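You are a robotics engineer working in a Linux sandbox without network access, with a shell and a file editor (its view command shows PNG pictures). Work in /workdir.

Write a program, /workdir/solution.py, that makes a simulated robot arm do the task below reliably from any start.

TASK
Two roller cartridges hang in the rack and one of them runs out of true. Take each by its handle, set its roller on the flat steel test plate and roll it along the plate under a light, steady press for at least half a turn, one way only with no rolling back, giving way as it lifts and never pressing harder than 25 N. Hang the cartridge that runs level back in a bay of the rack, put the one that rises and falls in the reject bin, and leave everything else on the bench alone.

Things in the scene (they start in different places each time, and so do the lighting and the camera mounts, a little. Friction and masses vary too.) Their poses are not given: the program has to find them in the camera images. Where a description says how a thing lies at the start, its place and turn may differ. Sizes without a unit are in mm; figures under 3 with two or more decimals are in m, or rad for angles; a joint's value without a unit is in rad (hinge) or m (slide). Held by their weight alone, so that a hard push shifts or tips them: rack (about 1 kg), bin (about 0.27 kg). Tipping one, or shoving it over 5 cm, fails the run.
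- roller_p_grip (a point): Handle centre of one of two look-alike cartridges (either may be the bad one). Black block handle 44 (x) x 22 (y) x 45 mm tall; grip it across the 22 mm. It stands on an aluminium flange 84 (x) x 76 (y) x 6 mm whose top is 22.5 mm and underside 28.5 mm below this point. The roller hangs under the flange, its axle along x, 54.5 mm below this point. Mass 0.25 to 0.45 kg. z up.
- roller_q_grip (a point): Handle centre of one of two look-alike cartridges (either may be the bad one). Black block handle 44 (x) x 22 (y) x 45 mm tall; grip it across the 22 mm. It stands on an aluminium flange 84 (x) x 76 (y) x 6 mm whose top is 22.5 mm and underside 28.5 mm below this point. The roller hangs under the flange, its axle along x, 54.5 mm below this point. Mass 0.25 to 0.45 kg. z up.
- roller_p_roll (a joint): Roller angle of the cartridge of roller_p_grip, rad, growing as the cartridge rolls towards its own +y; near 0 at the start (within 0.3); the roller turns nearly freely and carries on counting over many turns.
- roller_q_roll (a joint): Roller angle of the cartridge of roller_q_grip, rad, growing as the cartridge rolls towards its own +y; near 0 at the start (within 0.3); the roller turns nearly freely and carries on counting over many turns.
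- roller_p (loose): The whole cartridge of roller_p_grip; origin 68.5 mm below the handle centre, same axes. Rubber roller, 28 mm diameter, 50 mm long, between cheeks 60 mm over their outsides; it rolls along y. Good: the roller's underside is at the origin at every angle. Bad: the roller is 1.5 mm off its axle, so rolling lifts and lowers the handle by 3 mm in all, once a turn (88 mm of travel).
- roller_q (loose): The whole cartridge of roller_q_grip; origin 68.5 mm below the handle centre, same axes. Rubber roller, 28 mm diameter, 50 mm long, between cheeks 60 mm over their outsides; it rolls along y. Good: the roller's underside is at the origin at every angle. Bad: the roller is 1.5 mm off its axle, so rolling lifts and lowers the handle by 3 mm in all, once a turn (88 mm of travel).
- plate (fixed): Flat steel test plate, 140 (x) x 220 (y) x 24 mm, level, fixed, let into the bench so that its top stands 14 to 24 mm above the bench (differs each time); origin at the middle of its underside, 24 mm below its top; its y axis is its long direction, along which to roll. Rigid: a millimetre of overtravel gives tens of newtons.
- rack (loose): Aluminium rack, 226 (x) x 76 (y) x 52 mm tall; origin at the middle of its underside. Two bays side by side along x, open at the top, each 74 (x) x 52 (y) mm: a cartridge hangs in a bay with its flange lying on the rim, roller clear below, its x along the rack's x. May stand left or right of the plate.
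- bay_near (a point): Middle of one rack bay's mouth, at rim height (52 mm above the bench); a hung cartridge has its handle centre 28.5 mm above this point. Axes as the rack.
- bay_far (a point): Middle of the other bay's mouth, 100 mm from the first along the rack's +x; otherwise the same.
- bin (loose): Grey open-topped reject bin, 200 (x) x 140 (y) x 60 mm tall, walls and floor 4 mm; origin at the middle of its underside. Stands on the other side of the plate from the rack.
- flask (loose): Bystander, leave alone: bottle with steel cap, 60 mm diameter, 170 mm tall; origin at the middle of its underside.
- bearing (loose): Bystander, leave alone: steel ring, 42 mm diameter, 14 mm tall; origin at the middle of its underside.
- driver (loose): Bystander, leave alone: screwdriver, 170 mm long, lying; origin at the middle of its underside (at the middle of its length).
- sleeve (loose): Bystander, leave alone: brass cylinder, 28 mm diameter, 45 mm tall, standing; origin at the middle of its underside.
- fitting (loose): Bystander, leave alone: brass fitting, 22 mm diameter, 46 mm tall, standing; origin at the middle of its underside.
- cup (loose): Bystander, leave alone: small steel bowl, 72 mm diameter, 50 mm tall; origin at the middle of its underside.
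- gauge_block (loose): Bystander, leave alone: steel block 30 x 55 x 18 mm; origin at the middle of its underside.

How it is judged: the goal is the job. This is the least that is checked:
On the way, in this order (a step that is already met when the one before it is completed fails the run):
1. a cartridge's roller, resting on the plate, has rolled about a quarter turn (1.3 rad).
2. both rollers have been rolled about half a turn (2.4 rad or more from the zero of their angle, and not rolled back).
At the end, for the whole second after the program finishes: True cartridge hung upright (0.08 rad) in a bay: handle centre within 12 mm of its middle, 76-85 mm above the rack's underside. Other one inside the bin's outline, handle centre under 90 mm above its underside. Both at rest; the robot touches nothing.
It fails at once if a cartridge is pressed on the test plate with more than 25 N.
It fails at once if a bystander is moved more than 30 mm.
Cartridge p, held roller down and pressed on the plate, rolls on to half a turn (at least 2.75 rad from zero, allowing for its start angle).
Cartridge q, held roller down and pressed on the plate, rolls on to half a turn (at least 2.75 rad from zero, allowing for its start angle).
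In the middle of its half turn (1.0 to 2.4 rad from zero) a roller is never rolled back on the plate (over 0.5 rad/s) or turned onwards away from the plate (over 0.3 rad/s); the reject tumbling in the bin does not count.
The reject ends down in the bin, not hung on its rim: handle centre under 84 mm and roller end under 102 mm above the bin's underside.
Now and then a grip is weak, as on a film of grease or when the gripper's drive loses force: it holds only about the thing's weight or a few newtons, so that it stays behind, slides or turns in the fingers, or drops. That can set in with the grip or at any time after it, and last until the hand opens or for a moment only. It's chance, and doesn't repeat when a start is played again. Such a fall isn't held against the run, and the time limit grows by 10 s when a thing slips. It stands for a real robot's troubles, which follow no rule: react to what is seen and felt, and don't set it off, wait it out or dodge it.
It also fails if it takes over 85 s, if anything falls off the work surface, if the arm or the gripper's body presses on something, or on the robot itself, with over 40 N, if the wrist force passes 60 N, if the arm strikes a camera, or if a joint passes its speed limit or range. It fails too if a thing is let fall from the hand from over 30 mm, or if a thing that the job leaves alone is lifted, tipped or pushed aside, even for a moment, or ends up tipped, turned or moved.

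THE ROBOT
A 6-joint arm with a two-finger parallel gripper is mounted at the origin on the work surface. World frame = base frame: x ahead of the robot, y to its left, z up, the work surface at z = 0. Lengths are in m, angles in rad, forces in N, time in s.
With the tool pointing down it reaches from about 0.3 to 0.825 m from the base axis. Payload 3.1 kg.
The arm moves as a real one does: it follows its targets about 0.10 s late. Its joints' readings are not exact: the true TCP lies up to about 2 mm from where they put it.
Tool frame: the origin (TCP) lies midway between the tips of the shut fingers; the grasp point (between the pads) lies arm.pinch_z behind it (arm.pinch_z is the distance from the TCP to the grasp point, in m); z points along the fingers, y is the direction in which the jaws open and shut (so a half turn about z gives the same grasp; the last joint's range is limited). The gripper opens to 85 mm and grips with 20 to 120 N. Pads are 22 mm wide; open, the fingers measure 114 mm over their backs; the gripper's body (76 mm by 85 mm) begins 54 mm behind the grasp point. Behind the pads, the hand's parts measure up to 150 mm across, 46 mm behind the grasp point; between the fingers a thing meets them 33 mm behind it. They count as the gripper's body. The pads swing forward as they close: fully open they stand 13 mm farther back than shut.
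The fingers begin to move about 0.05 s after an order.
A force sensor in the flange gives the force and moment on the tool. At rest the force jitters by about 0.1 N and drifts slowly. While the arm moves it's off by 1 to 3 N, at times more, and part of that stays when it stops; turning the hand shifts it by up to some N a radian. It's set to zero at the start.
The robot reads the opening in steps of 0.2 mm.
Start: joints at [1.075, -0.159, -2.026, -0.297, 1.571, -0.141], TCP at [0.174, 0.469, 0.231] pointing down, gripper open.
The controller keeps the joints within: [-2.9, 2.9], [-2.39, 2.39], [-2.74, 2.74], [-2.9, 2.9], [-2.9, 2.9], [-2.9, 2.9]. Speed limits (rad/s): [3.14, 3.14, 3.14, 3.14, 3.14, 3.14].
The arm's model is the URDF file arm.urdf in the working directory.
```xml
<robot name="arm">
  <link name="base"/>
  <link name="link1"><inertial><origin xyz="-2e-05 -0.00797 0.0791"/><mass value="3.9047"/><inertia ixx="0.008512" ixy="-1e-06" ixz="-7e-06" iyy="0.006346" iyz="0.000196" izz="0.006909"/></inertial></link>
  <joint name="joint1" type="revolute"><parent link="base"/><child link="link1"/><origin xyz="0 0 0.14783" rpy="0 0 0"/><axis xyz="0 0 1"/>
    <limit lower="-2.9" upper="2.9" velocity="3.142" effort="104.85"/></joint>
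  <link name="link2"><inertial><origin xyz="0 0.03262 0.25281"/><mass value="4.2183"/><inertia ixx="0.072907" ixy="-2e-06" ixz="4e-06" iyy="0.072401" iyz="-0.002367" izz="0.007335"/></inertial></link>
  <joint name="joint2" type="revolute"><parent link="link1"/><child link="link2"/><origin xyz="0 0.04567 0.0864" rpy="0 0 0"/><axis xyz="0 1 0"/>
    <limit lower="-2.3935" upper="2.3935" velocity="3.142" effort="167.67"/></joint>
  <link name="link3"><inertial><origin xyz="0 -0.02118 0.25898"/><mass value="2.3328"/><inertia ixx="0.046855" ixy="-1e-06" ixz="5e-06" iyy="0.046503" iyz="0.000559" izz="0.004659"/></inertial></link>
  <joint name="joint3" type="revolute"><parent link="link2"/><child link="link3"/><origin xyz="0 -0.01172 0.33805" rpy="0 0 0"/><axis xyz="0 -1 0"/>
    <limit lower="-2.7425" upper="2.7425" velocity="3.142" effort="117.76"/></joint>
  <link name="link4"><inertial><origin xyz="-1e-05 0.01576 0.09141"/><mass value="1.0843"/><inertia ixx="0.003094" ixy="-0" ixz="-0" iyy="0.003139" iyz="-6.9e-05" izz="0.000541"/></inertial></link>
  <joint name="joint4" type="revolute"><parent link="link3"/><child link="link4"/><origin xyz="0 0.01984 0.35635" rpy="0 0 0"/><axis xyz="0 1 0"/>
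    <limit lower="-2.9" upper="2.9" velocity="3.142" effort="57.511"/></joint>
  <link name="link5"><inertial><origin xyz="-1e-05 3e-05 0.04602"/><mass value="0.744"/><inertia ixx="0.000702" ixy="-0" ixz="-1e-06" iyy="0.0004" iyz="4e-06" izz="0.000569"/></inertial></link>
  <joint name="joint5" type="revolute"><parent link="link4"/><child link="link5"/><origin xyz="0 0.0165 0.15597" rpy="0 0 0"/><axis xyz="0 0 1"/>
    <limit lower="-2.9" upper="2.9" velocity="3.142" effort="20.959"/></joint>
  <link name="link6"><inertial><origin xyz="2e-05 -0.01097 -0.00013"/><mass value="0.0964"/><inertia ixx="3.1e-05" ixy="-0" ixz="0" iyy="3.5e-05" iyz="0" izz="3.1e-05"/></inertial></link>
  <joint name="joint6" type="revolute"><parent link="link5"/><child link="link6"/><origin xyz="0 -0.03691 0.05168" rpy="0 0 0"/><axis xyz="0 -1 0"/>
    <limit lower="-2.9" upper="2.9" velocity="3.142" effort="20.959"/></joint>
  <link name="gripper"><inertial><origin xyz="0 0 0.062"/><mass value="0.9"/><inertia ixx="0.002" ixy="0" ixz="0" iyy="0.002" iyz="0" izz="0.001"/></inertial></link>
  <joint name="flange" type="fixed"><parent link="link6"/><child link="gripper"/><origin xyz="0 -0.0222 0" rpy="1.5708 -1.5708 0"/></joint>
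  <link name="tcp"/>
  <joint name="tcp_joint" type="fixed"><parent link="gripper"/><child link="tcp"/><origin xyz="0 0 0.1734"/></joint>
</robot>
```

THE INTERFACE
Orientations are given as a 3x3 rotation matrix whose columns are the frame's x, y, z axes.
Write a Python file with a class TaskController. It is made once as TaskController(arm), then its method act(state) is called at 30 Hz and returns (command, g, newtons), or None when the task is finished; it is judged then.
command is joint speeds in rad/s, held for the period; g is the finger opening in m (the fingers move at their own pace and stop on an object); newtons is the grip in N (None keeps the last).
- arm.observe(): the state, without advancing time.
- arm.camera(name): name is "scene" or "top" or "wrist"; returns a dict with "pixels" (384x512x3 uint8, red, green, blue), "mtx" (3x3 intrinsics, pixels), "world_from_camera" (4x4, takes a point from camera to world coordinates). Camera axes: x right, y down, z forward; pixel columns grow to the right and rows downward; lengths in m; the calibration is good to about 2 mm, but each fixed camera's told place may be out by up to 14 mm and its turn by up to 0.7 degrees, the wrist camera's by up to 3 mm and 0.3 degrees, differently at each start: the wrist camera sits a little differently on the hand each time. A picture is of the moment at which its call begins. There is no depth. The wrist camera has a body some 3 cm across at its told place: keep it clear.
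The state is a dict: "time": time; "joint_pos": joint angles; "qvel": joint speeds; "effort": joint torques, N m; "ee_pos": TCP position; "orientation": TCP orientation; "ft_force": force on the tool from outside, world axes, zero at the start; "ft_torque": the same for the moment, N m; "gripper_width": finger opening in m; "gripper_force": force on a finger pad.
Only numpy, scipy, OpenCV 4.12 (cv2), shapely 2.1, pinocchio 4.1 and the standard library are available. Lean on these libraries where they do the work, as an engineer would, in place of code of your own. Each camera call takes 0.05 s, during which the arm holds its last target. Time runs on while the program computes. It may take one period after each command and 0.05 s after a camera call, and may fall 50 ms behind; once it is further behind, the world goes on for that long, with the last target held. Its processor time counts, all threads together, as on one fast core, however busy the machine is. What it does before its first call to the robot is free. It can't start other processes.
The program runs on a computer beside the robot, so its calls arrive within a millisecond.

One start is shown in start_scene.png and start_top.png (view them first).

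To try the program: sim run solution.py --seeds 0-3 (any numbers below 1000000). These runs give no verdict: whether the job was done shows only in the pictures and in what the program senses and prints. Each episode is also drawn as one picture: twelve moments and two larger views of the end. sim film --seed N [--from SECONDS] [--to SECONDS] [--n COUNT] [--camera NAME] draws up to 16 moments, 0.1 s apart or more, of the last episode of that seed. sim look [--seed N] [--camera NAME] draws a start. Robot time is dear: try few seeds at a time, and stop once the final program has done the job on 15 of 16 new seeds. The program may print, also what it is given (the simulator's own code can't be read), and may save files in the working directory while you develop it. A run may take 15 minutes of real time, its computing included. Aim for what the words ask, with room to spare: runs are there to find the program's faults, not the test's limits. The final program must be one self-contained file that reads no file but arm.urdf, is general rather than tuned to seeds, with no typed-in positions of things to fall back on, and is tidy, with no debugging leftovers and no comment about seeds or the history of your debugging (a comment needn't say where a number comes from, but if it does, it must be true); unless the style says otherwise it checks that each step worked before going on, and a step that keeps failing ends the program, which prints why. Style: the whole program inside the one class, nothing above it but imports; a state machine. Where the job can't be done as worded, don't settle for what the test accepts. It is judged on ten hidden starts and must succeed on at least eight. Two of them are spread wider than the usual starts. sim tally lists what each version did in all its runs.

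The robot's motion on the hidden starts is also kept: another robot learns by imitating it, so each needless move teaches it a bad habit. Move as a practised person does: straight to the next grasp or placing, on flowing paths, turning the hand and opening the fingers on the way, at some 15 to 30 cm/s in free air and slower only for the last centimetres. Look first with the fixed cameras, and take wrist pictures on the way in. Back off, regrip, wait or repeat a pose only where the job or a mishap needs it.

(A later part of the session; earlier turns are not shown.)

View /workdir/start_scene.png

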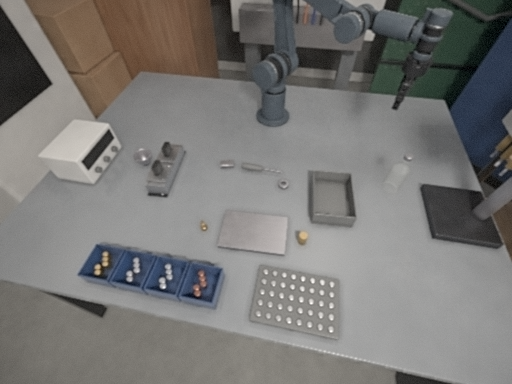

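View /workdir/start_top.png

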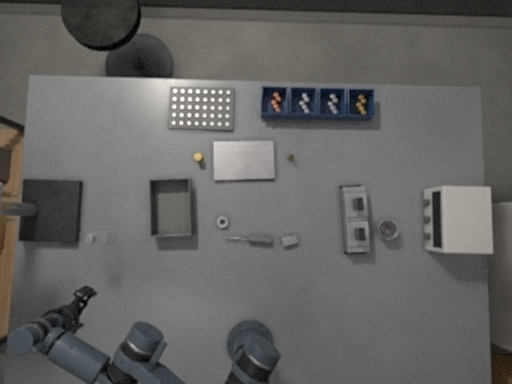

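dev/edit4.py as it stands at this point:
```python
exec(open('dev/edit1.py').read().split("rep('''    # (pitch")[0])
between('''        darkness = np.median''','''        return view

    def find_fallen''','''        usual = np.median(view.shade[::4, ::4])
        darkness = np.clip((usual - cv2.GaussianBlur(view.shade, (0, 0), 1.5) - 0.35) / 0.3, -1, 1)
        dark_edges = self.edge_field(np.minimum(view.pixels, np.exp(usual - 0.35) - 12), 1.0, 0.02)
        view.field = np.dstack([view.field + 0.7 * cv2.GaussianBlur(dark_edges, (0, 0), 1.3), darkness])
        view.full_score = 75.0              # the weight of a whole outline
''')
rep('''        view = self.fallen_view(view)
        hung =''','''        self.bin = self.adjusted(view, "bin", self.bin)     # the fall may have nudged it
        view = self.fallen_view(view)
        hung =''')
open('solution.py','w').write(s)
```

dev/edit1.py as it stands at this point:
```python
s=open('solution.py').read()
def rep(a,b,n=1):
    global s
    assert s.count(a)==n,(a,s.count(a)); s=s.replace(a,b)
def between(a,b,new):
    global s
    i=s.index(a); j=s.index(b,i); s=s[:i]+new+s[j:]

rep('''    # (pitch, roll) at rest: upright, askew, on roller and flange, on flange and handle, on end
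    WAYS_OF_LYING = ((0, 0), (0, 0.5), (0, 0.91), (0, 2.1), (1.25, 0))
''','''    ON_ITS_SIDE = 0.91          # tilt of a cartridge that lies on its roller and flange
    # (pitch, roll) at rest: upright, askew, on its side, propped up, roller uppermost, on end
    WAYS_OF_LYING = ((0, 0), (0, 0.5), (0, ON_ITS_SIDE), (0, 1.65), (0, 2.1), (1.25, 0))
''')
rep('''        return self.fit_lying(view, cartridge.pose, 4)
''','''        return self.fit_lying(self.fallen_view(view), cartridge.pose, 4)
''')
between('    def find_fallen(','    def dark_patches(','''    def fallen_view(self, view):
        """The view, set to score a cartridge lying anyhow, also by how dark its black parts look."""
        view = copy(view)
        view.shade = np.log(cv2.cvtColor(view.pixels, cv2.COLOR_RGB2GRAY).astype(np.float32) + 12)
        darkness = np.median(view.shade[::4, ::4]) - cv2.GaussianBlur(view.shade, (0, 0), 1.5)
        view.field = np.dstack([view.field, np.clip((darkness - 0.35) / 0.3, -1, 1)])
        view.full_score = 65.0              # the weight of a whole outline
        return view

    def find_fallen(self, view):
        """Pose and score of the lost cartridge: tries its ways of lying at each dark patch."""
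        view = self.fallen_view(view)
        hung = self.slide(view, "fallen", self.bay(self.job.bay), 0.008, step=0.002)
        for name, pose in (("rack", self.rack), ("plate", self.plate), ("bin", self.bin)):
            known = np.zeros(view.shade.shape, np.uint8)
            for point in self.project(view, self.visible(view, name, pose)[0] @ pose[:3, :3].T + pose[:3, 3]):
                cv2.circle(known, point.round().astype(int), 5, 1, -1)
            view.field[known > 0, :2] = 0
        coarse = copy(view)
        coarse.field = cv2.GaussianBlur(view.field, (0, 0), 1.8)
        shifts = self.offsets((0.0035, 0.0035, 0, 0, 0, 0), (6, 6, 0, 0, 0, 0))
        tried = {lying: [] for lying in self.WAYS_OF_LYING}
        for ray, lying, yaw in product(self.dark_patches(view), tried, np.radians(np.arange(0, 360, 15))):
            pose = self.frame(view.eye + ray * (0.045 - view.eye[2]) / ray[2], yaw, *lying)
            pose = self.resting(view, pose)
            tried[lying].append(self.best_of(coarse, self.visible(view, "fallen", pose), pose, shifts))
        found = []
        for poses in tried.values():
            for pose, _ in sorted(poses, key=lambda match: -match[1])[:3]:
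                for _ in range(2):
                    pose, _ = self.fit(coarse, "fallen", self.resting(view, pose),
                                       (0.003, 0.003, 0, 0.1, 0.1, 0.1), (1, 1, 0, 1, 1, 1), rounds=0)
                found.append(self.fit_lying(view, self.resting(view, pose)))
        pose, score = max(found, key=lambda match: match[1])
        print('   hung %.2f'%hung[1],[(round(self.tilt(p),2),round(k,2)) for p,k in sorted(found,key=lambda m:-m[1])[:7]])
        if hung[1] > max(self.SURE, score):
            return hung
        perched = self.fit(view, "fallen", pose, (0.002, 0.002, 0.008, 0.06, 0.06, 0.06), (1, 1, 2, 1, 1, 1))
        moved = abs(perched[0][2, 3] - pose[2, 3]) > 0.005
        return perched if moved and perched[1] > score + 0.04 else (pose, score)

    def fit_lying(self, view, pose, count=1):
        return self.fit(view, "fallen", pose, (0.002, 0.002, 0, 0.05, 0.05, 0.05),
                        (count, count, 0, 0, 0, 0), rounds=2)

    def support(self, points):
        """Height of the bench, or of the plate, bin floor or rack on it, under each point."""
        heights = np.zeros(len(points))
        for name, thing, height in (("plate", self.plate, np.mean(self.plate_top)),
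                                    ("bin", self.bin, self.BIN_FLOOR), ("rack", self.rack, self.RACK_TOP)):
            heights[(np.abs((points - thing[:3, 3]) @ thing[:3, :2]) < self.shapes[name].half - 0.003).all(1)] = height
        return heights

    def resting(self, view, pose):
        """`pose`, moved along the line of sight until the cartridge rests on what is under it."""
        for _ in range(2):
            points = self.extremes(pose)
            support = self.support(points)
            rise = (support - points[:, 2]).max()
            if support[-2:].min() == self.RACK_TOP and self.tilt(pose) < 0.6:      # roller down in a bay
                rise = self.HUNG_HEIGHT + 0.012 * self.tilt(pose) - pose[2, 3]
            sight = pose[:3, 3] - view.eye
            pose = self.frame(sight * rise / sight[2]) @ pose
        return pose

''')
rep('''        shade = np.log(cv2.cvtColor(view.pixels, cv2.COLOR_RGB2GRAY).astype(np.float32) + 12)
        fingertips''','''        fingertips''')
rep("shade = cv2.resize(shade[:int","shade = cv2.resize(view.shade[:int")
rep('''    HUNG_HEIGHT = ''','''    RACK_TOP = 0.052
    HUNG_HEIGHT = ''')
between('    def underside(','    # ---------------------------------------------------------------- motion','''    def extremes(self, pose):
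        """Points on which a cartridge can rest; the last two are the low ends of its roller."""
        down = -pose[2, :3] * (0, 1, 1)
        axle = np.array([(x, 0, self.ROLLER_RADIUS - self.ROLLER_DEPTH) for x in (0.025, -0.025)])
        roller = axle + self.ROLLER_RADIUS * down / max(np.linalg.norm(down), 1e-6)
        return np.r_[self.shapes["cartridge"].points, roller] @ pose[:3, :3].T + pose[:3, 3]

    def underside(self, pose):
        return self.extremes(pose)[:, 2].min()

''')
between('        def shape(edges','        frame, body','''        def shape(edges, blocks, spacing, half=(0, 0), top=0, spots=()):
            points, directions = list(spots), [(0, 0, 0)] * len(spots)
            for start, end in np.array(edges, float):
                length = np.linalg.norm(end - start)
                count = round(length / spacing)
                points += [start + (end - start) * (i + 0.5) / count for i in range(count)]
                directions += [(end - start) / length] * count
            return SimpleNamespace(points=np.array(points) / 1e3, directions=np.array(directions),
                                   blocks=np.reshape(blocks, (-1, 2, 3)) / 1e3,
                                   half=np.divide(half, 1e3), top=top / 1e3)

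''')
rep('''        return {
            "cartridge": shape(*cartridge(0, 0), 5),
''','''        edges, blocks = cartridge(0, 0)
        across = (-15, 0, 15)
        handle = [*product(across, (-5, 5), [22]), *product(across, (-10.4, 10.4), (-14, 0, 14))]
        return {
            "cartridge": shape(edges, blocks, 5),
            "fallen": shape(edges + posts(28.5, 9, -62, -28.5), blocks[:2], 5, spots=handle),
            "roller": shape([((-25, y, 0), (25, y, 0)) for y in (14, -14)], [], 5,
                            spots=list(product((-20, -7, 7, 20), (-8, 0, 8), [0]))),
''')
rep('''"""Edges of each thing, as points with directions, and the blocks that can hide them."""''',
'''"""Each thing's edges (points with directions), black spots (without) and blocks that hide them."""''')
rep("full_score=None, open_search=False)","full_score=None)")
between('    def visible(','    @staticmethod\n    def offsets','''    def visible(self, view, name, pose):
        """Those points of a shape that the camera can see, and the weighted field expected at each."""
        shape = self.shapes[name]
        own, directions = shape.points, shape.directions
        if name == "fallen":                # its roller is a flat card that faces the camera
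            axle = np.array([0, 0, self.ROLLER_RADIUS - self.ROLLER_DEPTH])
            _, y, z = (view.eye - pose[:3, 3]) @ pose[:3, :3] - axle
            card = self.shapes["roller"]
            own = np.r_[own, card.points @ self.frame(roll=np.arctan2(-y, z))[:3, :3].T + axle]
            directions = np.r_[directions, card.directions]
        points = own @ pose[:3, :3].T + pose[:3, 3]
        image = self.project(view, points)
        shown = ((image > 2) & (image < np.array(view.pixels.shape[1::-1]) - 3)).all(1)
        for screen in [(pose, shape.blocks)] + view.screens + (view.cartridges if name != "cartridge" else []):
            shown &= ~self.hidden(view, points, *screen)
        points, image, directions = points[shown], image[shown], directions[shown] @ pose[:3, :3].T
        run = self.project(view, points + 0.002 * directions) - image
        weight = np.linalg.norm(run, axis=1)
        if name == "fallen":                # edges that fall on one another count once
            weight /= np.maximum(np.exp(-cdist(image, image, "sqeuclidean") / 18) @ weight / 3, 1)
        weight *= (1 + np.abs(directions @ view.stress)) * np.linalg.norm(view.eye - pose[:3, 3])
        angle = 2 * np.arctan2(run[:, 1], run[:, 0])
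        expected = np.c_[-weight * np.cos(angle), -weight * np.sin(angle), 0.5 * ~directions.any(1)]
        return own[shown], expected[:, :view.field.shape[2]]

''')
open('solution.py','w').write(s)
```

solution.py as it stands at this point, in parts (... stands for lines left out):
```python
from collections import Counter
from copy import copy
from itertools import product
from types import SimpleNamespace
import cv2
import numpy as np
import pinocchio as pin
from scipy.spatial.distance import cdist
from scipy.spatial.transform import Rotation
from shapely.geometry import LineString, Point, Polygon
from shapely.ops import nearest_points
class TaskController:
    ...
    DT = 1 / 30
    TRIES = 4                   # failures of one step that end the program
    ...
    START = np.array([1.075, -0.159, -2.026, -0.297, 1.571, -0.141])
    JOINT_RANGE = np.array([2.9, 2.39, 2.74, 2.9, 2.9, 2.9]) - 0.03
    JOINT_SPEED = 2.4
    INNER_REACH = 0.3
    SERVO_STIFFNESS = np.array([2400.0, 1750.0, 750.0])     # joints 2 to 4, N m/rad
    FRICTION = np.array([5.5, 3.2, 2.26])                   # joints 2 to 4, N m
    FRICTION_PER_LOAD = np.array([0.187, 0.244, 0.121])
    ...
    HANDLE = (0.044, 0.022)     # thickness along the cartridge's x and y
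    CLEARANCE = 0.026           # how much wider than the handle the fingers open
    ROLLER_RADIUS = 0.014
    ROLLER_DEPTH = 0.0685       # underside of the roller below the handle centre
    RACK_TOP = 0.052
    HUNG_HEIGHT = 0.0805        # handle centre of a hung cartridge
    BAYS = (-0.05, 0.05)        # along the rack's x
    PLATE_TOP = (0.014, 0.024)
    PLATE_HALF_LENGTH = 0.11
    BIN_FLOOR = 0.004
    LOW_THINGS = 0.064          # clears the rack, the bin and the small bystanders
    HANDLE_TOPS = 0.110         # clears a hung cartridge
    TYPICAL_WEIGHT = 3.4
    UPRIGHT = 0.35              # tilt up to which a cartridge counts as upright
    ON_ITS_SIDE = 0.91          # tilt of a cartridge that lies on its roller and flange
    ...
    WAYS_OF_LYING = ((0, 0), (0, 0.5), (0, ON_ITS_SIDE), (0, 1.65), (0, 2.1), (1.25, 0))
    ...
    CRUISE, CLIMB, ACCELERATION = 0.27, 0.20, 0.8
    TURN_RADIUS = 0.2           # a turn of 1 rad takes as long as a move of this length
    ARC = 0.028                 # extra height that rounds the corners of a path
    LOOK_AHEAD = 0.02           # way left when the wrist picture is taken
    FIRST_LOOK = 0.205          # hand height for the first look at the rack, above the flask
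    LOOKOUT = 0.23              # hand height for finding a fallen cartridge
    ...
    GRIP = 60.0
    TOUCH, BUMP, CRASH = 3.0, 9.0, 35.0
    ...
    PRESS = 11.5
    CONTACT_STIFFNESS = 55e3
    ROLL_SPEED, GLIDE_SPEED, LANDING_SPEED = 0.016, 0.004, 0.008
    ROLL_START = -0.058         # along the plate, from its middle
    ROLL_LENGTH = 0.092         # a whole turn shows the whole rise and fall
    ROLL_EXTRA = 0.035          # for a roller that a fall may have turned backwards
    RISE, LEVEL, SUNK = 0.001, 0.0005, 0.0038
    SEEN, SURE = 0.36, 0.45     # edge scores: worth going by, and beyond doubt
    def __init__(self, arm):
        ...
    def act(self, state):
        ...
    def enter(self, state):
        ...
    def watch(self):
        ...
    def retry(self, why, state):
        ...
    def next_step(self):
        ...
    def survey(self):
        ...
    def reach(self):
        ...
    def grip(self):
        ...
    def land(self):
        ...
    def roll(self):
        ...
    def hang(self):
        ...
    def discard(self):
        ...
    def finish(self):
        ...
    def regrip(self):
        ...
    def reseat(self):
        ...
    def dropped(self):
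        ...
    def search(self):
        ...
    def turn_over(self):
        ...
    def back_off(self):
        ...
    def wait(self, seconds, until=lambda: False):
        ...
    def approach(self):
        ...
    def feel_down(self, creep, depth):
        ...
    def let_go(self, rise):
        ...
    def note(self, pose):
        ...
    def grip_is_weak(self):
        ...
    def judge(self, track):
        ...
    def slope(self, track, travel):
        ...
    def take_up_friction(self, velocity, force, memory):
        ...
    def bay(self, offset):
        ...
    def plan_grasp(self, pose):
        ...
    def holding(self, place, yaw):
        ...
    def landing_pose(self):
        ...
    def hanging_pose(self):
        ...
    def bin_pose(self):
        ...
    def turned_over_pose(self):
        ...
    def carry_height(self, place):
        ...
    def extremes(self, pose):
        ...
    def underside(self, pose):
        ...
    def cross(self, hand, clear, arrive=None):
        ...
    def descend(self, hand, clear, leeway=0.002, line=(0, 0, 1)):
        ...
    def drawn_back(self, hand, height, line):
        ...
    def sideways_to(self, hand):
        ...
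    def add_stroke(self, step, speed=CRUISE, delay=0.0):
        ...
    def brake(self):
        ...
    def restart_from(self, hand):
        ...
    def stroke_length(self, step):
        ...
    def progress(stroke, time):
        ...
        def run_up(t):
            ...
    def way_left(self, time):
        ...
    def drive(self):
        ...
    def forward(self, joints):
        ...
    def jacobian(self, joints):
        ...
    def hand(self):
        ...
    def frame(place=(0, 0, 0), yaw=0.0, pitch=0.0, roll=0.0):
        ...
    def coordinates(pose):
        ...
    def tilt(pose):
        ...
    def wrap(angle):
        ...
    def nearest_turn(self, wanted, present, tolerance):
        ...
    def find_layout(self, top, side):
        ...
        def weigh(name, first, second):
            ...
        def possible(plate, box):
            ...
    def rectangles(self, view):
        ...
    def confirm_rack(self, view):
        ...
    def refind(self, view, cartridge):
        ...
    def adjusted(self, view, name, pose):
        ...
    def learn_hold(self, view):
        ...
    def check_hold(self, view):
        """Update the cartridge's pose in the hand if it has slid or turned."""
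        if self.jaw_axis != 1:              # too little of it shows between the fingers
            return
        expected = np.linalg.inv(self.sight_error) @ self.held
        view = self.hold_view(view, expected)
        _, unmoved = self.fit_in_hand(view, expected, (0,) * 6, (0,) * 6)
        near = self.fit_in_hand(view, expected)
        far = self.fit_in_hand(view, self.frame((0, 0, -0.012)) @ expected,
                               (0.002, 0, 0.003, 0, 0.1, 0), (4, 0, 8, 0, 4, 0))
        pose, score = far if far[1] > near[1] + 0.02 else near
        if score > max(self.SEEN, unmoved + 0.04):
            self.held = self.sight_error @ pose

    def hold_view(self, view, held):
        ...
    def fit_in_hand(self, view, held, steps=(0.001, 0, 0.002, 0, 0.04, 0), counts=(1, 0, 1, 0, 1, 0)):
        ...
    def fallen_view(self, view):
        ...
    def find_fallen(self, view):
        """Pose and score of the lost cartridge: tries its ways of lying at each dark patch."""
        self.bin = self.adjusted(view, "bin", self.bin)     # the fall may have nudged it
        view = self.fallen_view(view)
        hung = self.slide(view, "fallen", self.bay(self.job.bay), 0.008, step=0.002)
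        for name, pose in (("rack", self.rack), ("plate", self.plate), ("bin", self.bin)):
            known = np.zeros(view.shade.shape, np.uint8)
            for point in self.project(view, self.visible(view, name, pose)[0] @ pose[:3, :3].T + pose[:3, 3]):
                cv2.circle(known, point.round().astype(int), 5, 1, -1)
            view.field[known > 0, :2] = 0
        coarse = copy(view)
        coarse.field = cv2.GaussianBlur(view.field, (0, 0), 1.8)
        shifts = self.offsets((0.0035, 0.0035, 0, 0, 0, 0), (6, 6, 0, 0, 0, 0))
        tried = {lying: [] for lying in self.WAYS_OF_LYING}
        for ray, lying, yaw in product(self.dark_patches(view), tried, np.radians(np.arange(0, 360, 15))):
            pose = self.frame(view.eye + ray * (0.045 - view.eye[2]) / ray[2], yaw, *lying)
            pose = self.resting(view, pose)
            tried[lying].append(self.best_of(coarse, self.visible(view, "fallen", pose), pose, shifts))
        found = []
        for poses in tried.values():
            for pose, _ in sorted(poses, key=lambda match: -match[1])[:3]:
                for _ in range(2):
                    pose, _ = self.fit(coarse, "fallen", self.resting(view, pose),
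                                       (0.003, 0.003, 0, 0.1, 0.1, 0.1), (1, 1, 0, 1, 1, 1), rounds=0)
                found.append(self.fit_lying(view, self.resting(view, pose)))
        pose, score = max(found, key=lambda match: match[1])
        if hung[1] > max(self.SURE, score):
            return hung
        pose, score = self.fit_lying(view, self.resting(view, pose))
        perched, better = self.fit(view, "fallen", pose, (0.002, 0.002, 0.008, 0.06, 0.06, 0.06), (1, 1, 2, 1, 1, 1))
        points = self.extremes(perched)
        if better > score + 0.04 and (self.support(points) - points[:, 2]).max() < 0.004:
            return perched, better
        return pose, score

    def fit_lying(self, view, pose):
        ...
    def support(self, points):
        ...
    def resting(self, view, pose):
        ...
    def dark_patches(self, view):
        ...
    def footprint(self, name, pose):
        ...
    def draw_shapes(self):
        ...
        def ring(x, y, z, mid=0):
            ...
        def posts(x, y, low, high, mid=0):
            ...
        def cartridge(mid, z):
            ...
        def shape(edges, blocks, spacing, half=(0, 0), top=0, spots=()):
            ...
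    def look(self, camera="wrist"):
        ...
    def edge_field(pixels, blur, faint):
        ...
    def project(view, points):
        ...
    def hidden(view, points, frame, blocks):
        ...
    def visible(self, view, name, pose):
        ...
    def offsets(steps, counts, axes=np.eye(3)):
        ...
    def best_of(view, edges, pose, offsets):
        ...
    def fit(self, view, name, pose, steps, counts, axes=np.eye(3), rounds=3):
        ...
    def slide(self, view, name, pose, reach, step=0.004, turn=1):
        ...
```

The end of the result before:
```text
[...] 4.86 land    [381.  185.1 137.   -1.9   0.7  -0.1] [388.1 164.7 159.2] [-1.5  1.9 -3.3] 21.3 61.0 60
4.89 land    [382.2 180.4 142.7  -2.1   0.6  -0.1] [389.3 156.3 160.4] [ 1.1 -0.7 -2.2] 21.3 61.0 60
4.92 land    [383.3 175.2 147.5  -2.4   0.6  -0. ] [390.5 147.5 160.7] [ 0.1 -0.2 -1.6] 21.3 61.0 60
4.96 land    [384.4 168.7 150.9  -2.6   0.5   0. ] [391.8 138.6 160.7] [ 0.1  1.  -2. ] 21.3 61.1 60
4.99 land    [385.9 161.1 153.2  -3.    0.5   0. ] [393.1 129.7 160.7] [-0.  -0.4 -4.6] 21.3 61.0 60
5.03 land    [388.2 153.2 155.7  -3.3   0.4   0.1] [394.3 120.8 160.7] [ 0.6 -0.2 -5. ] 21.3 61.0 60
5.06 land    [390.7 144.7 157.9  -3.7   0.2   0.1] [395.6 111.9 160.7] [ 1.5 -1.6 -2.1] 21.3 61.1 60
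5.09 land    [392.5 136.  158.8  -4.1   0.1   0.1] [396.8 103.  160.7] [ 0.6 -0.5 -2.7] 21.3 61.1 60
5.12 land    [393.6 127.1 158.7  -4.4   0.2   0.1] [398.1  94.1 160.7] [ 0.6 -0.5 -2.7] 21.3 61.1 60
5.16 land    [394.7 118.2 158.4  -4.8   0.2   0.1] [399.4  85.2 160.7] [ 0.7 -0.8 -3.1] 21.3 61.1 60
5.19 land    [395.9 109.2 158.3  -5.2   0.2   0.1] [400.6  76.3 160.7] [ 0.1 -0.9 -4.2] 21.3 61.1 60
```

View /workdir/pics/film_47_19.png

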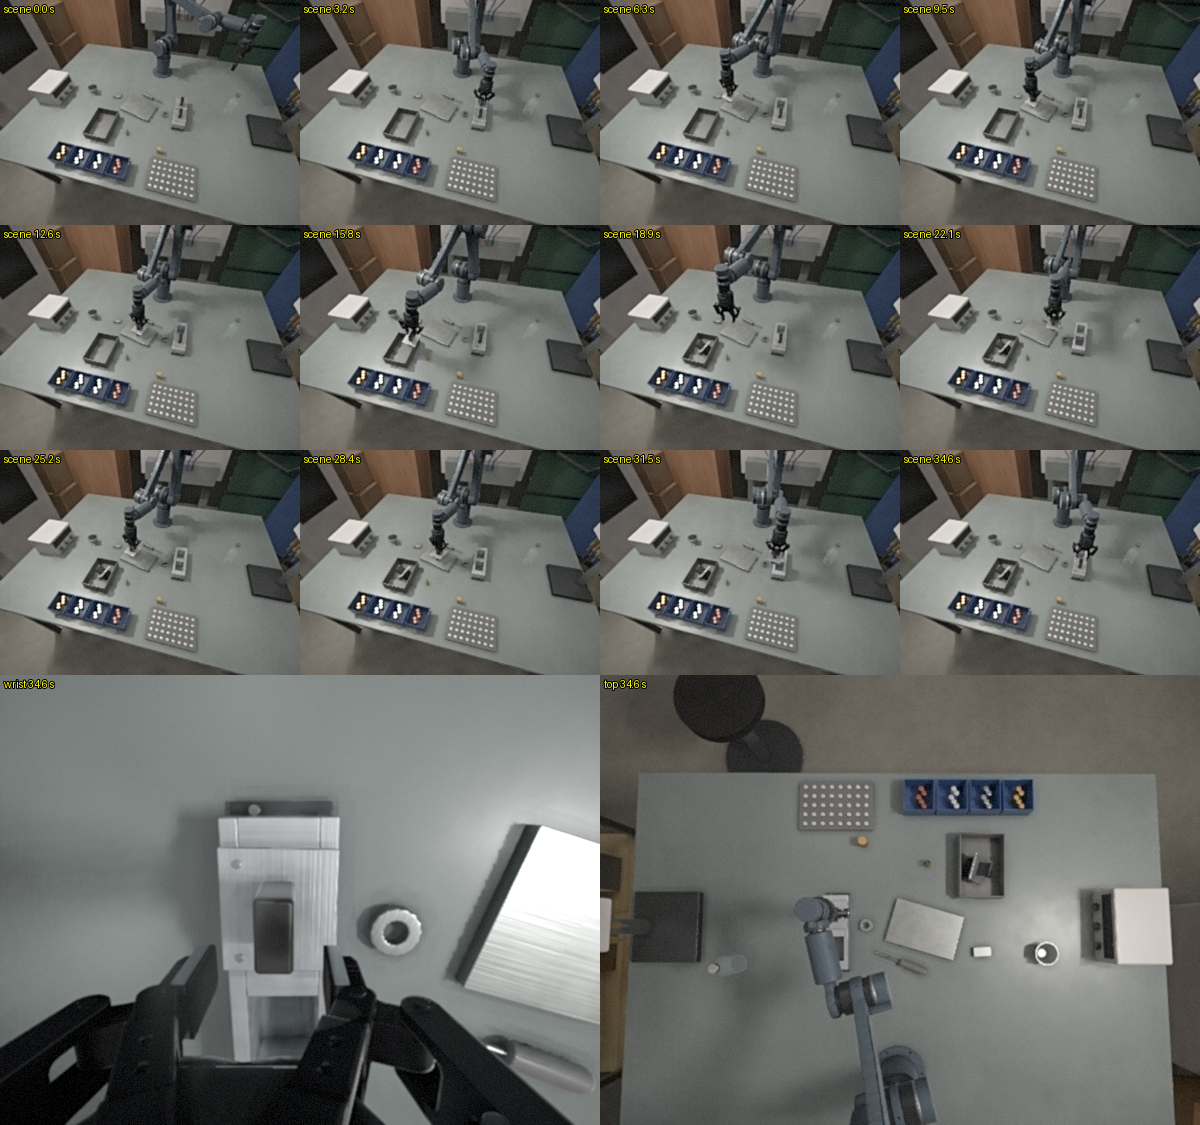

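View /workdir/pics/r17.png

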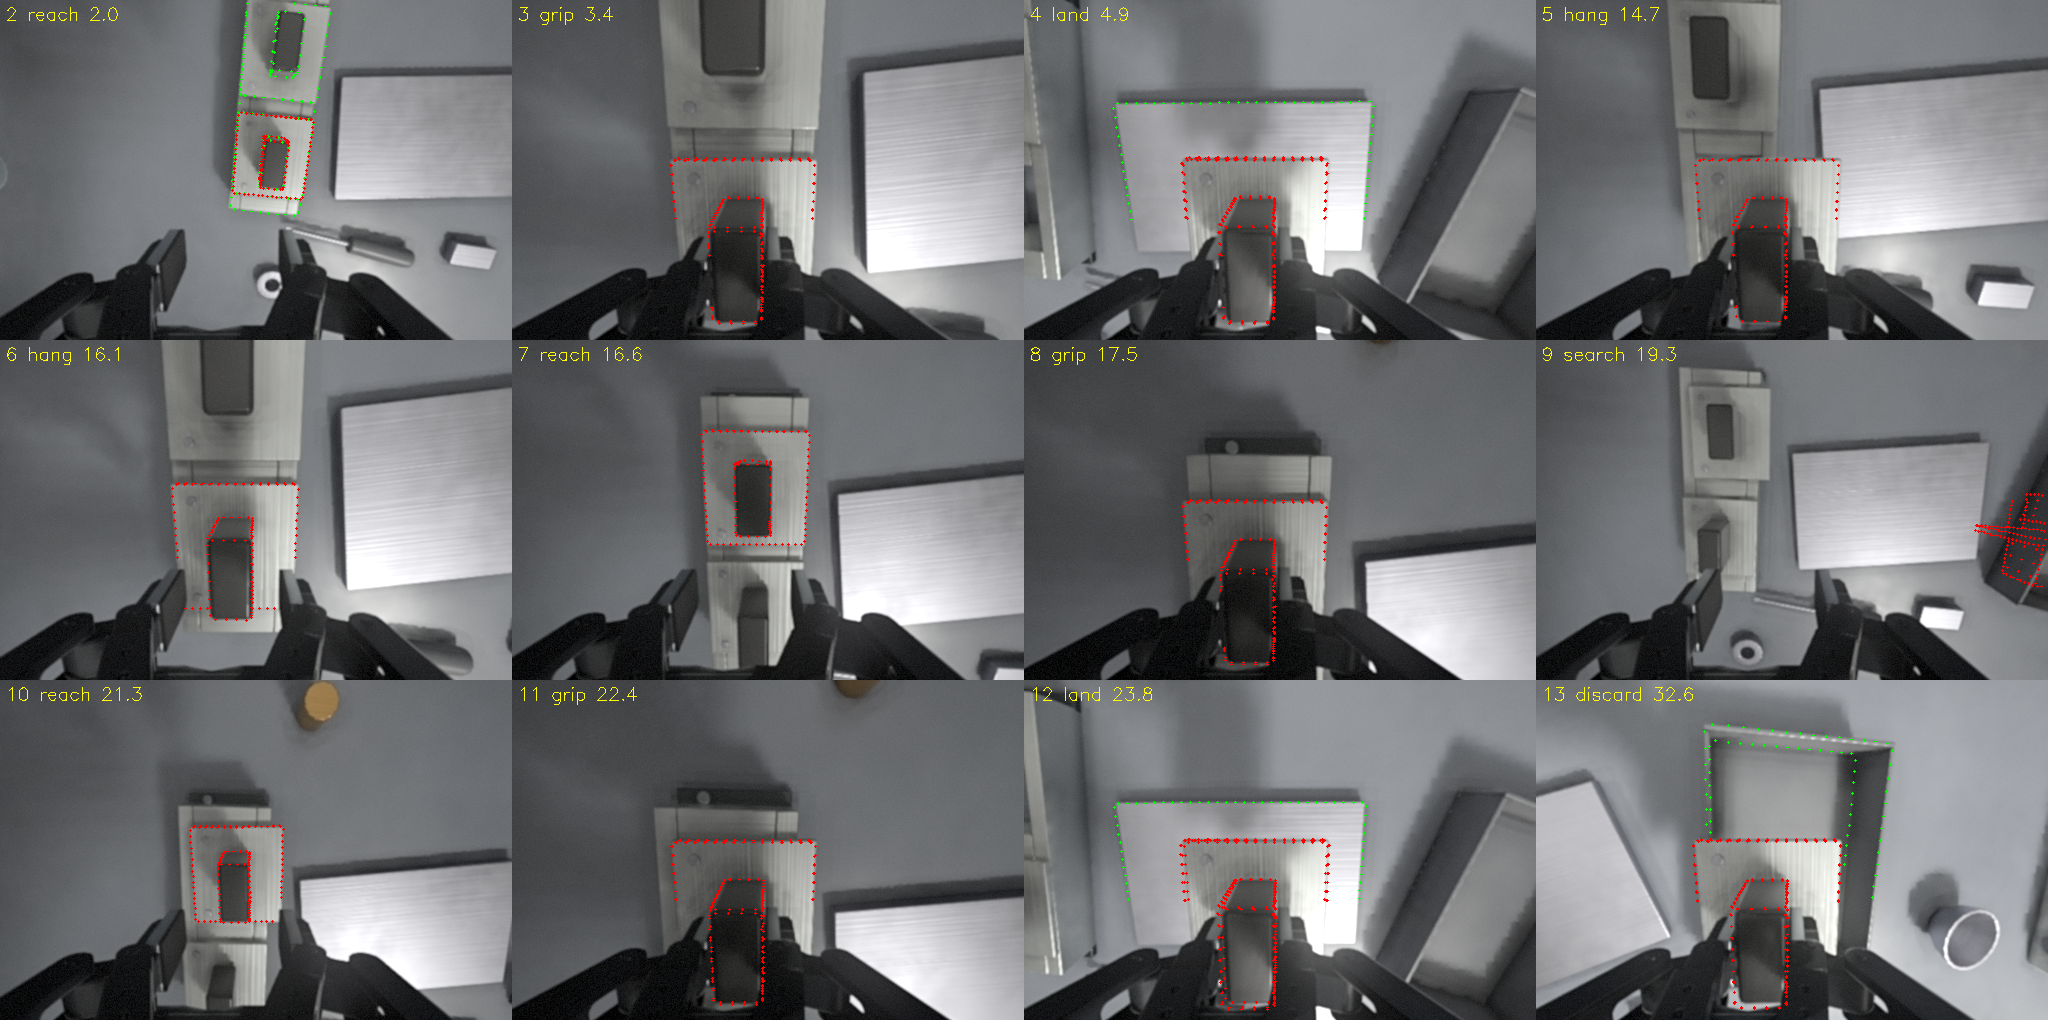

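```bash
cd /workdir && cat > dev/edit5.py <<'E'
exec(open('dev/edit1.py').read().split("rep('''    # (pitch")[0])
rep('''            self.held = self.sight_error @ pose
''','''            self.held = self.sight_error @ pose
            self.held[2, 3] = min(self.held[2, 3], 0)       # taking it to hang low is the safe error
''')
rep("self.bay(self.job.bay), 0.008, step=0.002)","self.bay(self.job.bay), 0.012, step=0.002)")
open('solution.py','w').write(s)
E
python3 dev/edit5.py; awk 'length>108{print FILENAME": "FNR": "length": "$0}' solution.py; python3 - <<'E'
import re
s=open('/workdir/solution.py').read()
for n in set(re.findall(r'def (\w+)',s))|set(re.findall(r'\b[A-Z][A-Z_]{2,}\b',s))|set(re.findall(r'import (\w+)',s))|set(re.findall(r'self\.(\w+) =',s)):
    if len(re.findall(r'\b'+n+r'\b',s))<2: print('once',n)
E
sed -n 500,640p solution.py; sed -n 865,965p solution.py
```

```text
solution.py: 451: 112:         job.pose = self.frame((*pose[:2, 3], self.HUNG_HEIGHT), self.coordinates(pose)[3]) if job.hung else pose
solution.py: 615: 110:         nearest = np.array(nearest_points(LineString([self.goal[:2], hand[:2, 3]]), Point(0, 0))[0].coords[0])
solution.py: 618: 120:             swing, half = np.r_[nearest * (self.INNER_REACH / np.linalg.norm(nearest) - 1), 0, 0, 0, 0], across.span / 2
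solution.py: 798: 111:                 a, b, c, d = ends[h:-h, :-2 * w], ends[h:-h, 2 * w:], sides[:-2 * h, w:-w], sides[2 * h:, w:-w]
solution.py: 845: 115:         held = self.frame(pose[:3, 3] * (1, 0, 1), pitch=np.arctan2(pose[0, 2], pose[2, 2])) @ self.frame(yaw=turn)
solution.py: 894: 110:             for point in self.project(view, self.visible(view, name, pose)[0] @ pose[:3, :3].T + pose[:3, 3]):
solution.py: 916: 117:         perched, better = self.fit(view, "fallen", pose, (0.002, 0.002, 0.008, 0.06, 0.06, 0.06), (1, 1, 2, 1, 1, 1))
solution.py: 923: 112:         return self.fit(view, "fallen", pose, (0.002, 0.002, 0, 0.06, 0.06, 0.06), (1, 1, 0, 1, 1, 1), rounds=2)
solution.py: 930: 119:             heights[(np.abs((points - thing[:3, 3]) @ thing[:3, :2]) < self.shapes[name].half - 0.003).all(1)] = height
solution.py: 948: 119:         shade = cv2.resize(view.shade[:int(fingertips) // 4 * 4], None, fx=0.25, fy=0.25, interpolation=cv2.INTER_AREA)
solution.py: 949: 114:         dark = cv2.morphologyEx(shade, cv2.MORPH_BLACKHAT, cv2.getStructuringElement(cv2.MORPH_ELLIPSE, (19, 19)))
solution.py: 977: 109:             edges = (ring(x, y, z + 22, mid) + ring(x, y, z - 22.5, mid) + posts(x, y, z - 22.5, z + 22, mid)
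solution.py: 995: 112:         walls = [((x, 0, 28), (1, 70, 28)) for x in (98, -98)] + [((0, y, 28), (100, 1, 28)) for y in (68, -68)]
solution.py: 1027: 111:             poses = [view.hand @ self.held] + [c.pose for c in self.cartridges if c.hung and c is not self.job]
solution.py: 1069: 111:         for screen in [(pose, shape.blocks)] + view.screens + (view.cartridges if name != "cartridge" else []):
solution.py: 1102: 109:         found = cv2.remap(view.field, image[:, 0] / image[:, 2], image[:, 1] / image[:, 2], cv2.INTER_LINEAR)
solution.py: 1110: 113:         pose, score = self.best_of(view, self.visible(view, name, pose), pose, self.offsets(steps, counts, axes))
solution.py: 1122: 111:         return self.fit(view, name, pose, (step, step, 0, 0, 0, 0.04), (count, count, 0, 0, 0, turn), rounds=2)
once BORDER_REPLICATE
once __init__
once INTER_AREA
once MORPH_ELLIPSE
once LOCAL_WORLD_ALIGNED
once pinocchio
once MORPH_OPEN
once act
once MORPH_BLACKHAT
once numpy
        moved = (joints - memory.joints)[1:4] / self.DT
        wrench = np.r_[force - (0, 0, self.TYPICAL_WEIGHT),
                       np.cross((0, 0, self.tip - self.ROLLER_DEPTH), force)]
        if min(force[2], np.linalg.norm(wrench[:3])) < 5:   # the drives see to it when lightly loaded
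            self.take_up *= 0.85
            memory.joints, memory.under_way = joints, np.zeros(3)
            return
        load = (pin.computeGeneralizedGravity(self.model, self.data, joints) - jacobian.T @ wrench)[1:4]
        friction = self.now["effort"][1:4] - load + self.SERVO_STIFFNESS * memory.under_way
        sliding = self.FRICTION + self.FRICTION_PER_LOAD * np.abs(load)
        missing = np.maximum(0.9 * sliding - np.sign(wanted) * friction, 0)
        stuck = np.sign(wanted) * moved < np.maximum(0.5 * np.abs(wanted), 0.001)
        step = 0.5 * stuck * np.clip(wanted / 0.0003, -1, 1) * missing / self.SERVO_STIFFNESS
        self.take_up[1:4] += step
        memory.joints, memory.under_way = joints, 0.8 * step + 0.2 * memory.under_way

    # ---------------------------------------------------------------- where the hand goes

    def bay(self, offset):
        return self.rack @ self.frame((offset, 0, self.HUNG_HEIGHT))

    def plan_grasp(self, pose):
        """Hand pose, and the cartridge axis along which the jaws close.

        An upright cartridge is taken squarely. One that lies over is taken by the two faces
        of its handle that stand most nearly upright, from above or from under its flange.
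        """
        if self.tilt(pose) < self.UPRIGHT:
            return pose @ self.frame(yaw=0 if pose[:2, 0] @ pose[:2, 3] > 0 else np.pi), 1
        axis = int(abs(pose[2, 1]) < abs(pose[2, 0]))
        across, handle = pose[:3, axis], pose[:3, 2]
        up = np.array([0, 0, 1]) - across[2] * across
        up /= np.linalg.norm(up)
        if np.cross(across, up) @ handle < 0:
            across = -across
        slant = np.arccos(up @ handle)
        grasp = np.eye(4)
        grasp[:3] = np.c_[np.cross(across, up), across, up, pose[:3, 3] + 0.007 * handle]
        grasp = grasp @ self.frame(pitch=max(slant - (0.95 if slant < 1.45 else 1.4), 0))
        tips = np.array(list(product((0.011, -0.011), (0.04, 0.02, -0.02, -0.04), [-self.tip])))
        tips = tips @ grasp[:3, :3].T + grasp[:3, 3]
        too_low = (self.support(tips) + 0.004 - tips[:, 2]).max()
        grasp = grasp @ self.frame((0, 0, np.clip(too_low / grasp[2, 2], 0, 0.016)))
        if grasp[:2, 0] @ pose[:2, 3] < -0.7 * np.linalg.norm(pose[:2, 3]):
            grasp = grasp @ self.frame(yaw=np.pi)       # spares the last joint's range
        return grasp, axis

    def holding(self, place, yaw):
        """Hand pose that holds the cartridge upright at `place`."""
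        return self.frame(place, yaw) @ np.linalg.inv(self.held)

    def landing_pose(self):
        start = self.plate @ self.frame((0, self.ROLL_START, 0))
        height = self.plate_top[1] + self.ROLLER_DEPTH + 0.006
        return self.holding((*start[:2, 3], height), self.coordinates(start)[3])

    def hanging_pose(self):
        """Just above the bay; a slanted hand leans towards the plate and off the other bay."""
        bay = self.bay(self.job.bay)
        place, yaw = bay[:3, 3] + (0, 0, 0.005), self.coordinates(bay)[3]
        options = [self.holding(place, yaw + turn) for turn in (0, np.pi)]
        if self.tilt(self.held) < self.UPRIGHT:
            return max(options, key=lambda hand: hand[:2, 0] @ place[:2])
        to_plate = np.sign((self.plate[:3, 3] - place) @ bay[:3, 1]) * bay[:3, 1]
        free = to_plate + np.sign(self.job.bay) * bay[:3, 0]
        return max(options, key=lambda hand: hand[:3, 2] @ free)

    def bin_pose(self):
        """Just above the middle of the bin's floor, leaning so that it lies down clear of the walls."""
        yaw = self.coordinates(self.bin)[3]
        yaw += np.round((self.goal[3] - yaw) / (np.pi / 2)) * np.pi / 2
        to_plate = np.sign((self.plate - self.bin)[:3, 3] @ self.frame(yaw=yaw)[:3, 1])
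        upright = self.tilt(self.held) < self.UPRIGHT
        hand = self.frame(yaw=yaw, roll=-0.3 * to_plate * upright)
        cartridge = hand @ self.held
        hand[:2, 3] = self.bin[:2, 3] - (cartridge @ (0, 0, -0.005 if upright else -0.023, 1))[:2]
        hand[2, 3] = self.BIN_FLOOR + 0.007 - self.underside(cartridge)
        return hand

    def turned_over_pose(self):
        """Just above the middle of the plate, with the cartridge tilted as it lies on its side."""
        hand = self.frame((*self.plate[:2, 3], 0), self.goal[3],
                          np.sign(self.held[0, 2]) * (self.ON_ITS_SIDE - self.tilt(self.held)))
        hand[2, 3] = self.plate_top[1] + 0.012 - self.underside(hand @ self.held)
        return hand

    def carry_height(self, place):
        """Hand height at which the held cartridge clears everything on the way to `place`."""
        path = LineString([self.goal[:2], place[:2, 3]])
        in_the_way = any(c is not self.job and c.hung and path.distance(Point(c.pose[:2, 3])) < 0.07
                         for c in self.cartridges)
        below = max(-self.underside(self.held), self.ROLLER_DEPTH - self.held[2, 3])
        return (self.HANDLE_TOPS if in_the_way else self.LOW_THINGS) + below

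    def extremes(self, pose):
        """Points on which a cartridge can rest; the last two are the low ends of its roller."""
        down = -pose[2, :3] * (0, 1, 1)
        axle = np.array([(x, 0, self.ROLLER_RADIUS - self.ROLLER_DEPTH) for x in (0.025, -0.025)])
        roller = axle + self.ROLLER_RADIUS * down / max(np.linalg.norm(down), 1e-6)
        return np.r_[self.shapes["cartridge"].points, roller] @ pose[:3, :3].T + pose[:3, 3]

    def underside(self, pose):
        return self.extremes(pose)[:, 2].min()

    # ---------------------------------------------------------------- motion
    # A path is a sum of overlapping smooth strokes (up, across, down, corrections), which
    # rounds its corners and lets a picture change the goal without stopping the hand.

    def cross(self, hand, clear, arrive=None):
        """Arc over to the spot above `hand`, never below height `clear` on the way."""
        arrive = clear + 0.004 if arrive is None else arrive
        top = max(clear + self.ARC, self.goal[2], arrive)
        self.add_stroke(np.array([0, 0, top - self.goal[2], 0, 0, 0]), self.CLIMB)
        times = np.arange(0, 3, self.DT)
        risen = times[np.argmax(top - self.way_left(self.clock + times)[:, 2] >= clear)]
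        nearest = np.array(nearest_points(LineString([self.goal[:2], hand[:2, 3]]), Point(0, 0))[0].coords[0])
        across = self.add_stroke(self.sideways_to(hand), delay=max(risen - 0.1, 0))
        if np.linalg.norm(nearest) < self.INNER_REACH:      # swing out round the arm's base
            swing, half = np.r_[nearest * (self.INNER_REACH / np.linalg.norm(nearest) - 1), 0, 0, 0, 0], across.span / 2
            self.add_stroke(swing, self.stroke_length(swing) / half + 1e-3)
            self.add_stroke(-swing, self.stroke_length(swing) / half + 1e-3, half)
        sink = self.add_stroke(np.array([0, 0, arrive - top, 0, 0, 0]), self.CLIMB)
        sink.start = max(across.start + across.span + across.ramp - sink.span - sink.ramp - 0.07,
                         across.start + 0.25)

    def descend(self, hand, clear, leeway=0.002, line=(0, 0, 1)):
        """Go down along `line` to `hand`, passing height `clear` only when within `leeway` of that line."""
        self.add_stroke(self.sideways_to(self.drawn_back(hand, self.goal[2], line)))
        times = np.arange(0, 4, self.DT)
        way = self.way_left(self.clock + times) * (1, 1, 0, 1, 1, 1)
        arrived = times[self.stroke_length(way) > leeway].max(initial=0)
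        drop, spare = self.goal[2] - hand[2, 3], self.goal[2] - clear
        stroke = self.add_stroke(np.r_[hand[:3, 3] - self.goal[:3], 0, 0, 0], self.CLIMB)
        passing = times[np.argmax(drop * self.progress(stroke, self.clock + times) >= spare)]
        stroke.start += max(arrived - passing, 0)

    def drawn_back(self, hand, height, line):
        return self.frame(np.multiply(line, (height - hand[2, 3]) / line[2])) @ hand

    def sideways_to(self, hand):
        step = self.coordinates(hand) - self.goal
    def hold_view(self, view, held):
        """The view, set to score mostly the edges that cross the jaws, as these show a slip."""
        view = copy(view)
        view.stress = 3 * view.hand[:3, 1]
        view.full_score = np.linalg.norm(self.visible(view, "cartridge", view.hand @ held)[1], axis=1).sum()
        return view

    def fit_in_hand(self, view, held, steps=(0.001, 0, 0.002, 0, 0.04, 0), counts=(1, 0, 1, 0, 1, 0)):
        pose, score = self.fit(view, "cartridge", view.hand @ held, steps, counts, view.hand[:3, :3])
        return np.linalg.inv(view.hand) @ pose, score

    def fallen_view(self, view):
        """The view, set to score a cartridge lying anyhow, also by how dark its black parts look."""
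        view = copy(view)
        view.shade = np.log(cv2.cvtColor(view.pixels, cv2.COLOR_RGB2GRAY).astype(np.float32) + 12)
        usual = np.median(view.shade[::4, ::4])
        darkness = np.clip((usual - cv2.GaussianBlur(view.shade, (0, 0), 1.5) - 0.35) / 0.3, -1, 1)
        dark_edges = self.edge_field(np.minimum(view.pixels, np.exp(usual - 0.35) - 12), 1.0, 0.02)
        view.field = np.dstack([view.field + 0.7 * cv2.GaussianBlur(dark_edges, (0, 0), 1.3), darkness])
        view.full_score = 75.0              # the weight of a whole outline
        return view

    def find_fallen(self, view):
        """Pose and score of the lost cartridge: tries its ways of lying at each dark patch."""
        self.bin = self.adjusted(view, "bin", self.bin)     # the fall may have nudged it
        view = self.fallen_view(view)
        hung = self.slide(view, "fallen", self.bay(self.job.bay), 0.012, step=0.002)
        for name, pose in (("rack", self.rack), ("plate", self.plate), ("bin", self.bin)):
            known = np.zeros(view.shade.shape, np.uint8)
            for point in self.project(view, self.visible(view, name, pose)[0] @ pose[:3, :3].T + pose[:3, 3]):
                cv2.circle(known, point.round().astype(int), 5, 1, -1)
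            view.field[known > 0, :2] = 0
        coarse = copy(view)
        coarse.field = cv2.GaussianBlur(view.field, (0, 0), 1.8)
        shifts = self.offsets((0.0035, 0.0035, 0, 0, 0, 0), (6, 6, 0, 0, 0, 0))
        tried = {lying: [] for lying in self.WAYS_OF_LYING}
        for ray, lying, yaw in product(self.dark_patches(view), tried, np.radians(np.arange(0, 360, 15))):
            pose = self.frame(view.eye + ray * (0.045 - view.eye[2]) / ray[2], yaw, *lying)
            pose = self.resting(view, pose)
            tried[lying].append(self.best_of(coarse, self.visible(view, "fallen", pose), pose, shifts))
        found = []
        for poses in tried.values():
            for pose, _ in sorted(poses, key=lambda match: -match[1])[:3]:
                for _ in range(2):
                    pose, _ = self.fit(coarse, "fallen", self.resting(view, pose),
                                       (0.003, 0.003, 0, 0.1, 0.1, 0.1), (1, 1, 0, 1, 1, 1), rounds=0)
                found.append(self.fit_lying(view, self.resting(view, pose)))
        pose, score = max(found, key=lambda match: match[1])
        if hung[1] > max(self.SURE, score):
            return hung
        pose, score = self.fit_lying(view, self.resting(view, pose))
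        perched, better = self.fit(view, "fallen", pose, (0.002, 0.002, 0.008, 0.06, 0.06, 0.06), (1, 1, 2, 1, 1, 1))
        points = self.extremes(perched)
        if better > score + 0.04 and (self.support(points) - points[:, 2]).max() < 0.004:
            return perched, better
        return pose, score

    def fit_lying(self, view, pose):
        return self.fit(view, "fallen", pose, (0.002, 0.002, 0, 0.06, 0.06, 0.06), (1, 1, 0, 1, 1, 1), rounds=2)

    def support(self, points):
        """Height of the bench, or of the plate, bin floor or rack on it, under each point."""
        heights = np.zeros(len(points))
        for name, thing, height in (("plate", self.plate, np.mean(self.plate_top)),
                                    ("bin", self.bin, self.BIN_FLOOR), ("rack", self.rack, self.RACK_TOP)):
            heights[(np.abs((points - thing[:3, 3]) @ thing[:3, :2]) < self.shapes[name].half - 0.003).all(1)] = height
        return heights

    def resting(self, view, pose):
        """`pose`, moved along the line of sight until the cartridge rests on what is under it."""
        for _ in range(2):
            points = self.extremes(pose)
            support = self.support(points)
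            rise = (support - points[:, 2]).max()
            if support[-2:].min() == self.RACK_TOP and self.tilt(pose) < 0.6:      # roller down in a bay
                rise = self.HUNG_HEIGHT + 0.012 * self.tilt(pose) - pose[2, 3]
            sight = pose[:3, 3] - view.eye
            pose = self.frame(sight * rise / sight[2]) @ pose
        return pose

    def dark_patches(self, view):
        """Rays to the patches beyond the fingertips that look most like a handle."""
        fingertips = self.project(view, (view.hand @ (0.011, 0, -self.tip, 1))[:3])[1]
        shade = cv2.resize(view.shade[:int(fingertips) // 4 * 4], None, fx=0.25, fy=0.25, interpolation=cv2.INTER_AREA)
        dark = cv2.morphologyEx(shade, cv2.MORPH_BLACKHAT, cv2.getStructuringElement(cv2.MORPH_ELLIPSE, (19, 19)))
        dark = cv2.GaussianBlur(cv2.morphologyEx(dark, cv2.MORPH_OPEN, np.ones((4, 4))), (0, 0), 2)
        for other in self.cartridges:
            if other is not self.job and other.hung:
                cv2.circle(dark, (self.project(view, other.pose[:3, 3]) / 4).astype(int), 11, -1, -1)
        dark[:3] = dark[:, :6] = dark[:, -6:] = -1
        for _ in range(7):
            _, _, _, (i, j) = cv2.minMaxLoc(dark)
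            cv2.circle(dark, (i, j), 6, -1, -1)
            yield np.linalg.solve(view.projection[:, :3], (4 * i + 2, 4 * j + 2, 1))

    def footprint(self, name, pose):
        corners = np.array([(1, 1), (-1, 1), (-1, -1), (1, -1)]) * self.shapes[name].half
        return Polygon(corners @ pose[:2, :2].T + pose[:2, 3])

    # ---------------------------------------------------------------- matching shapes to pictures
```

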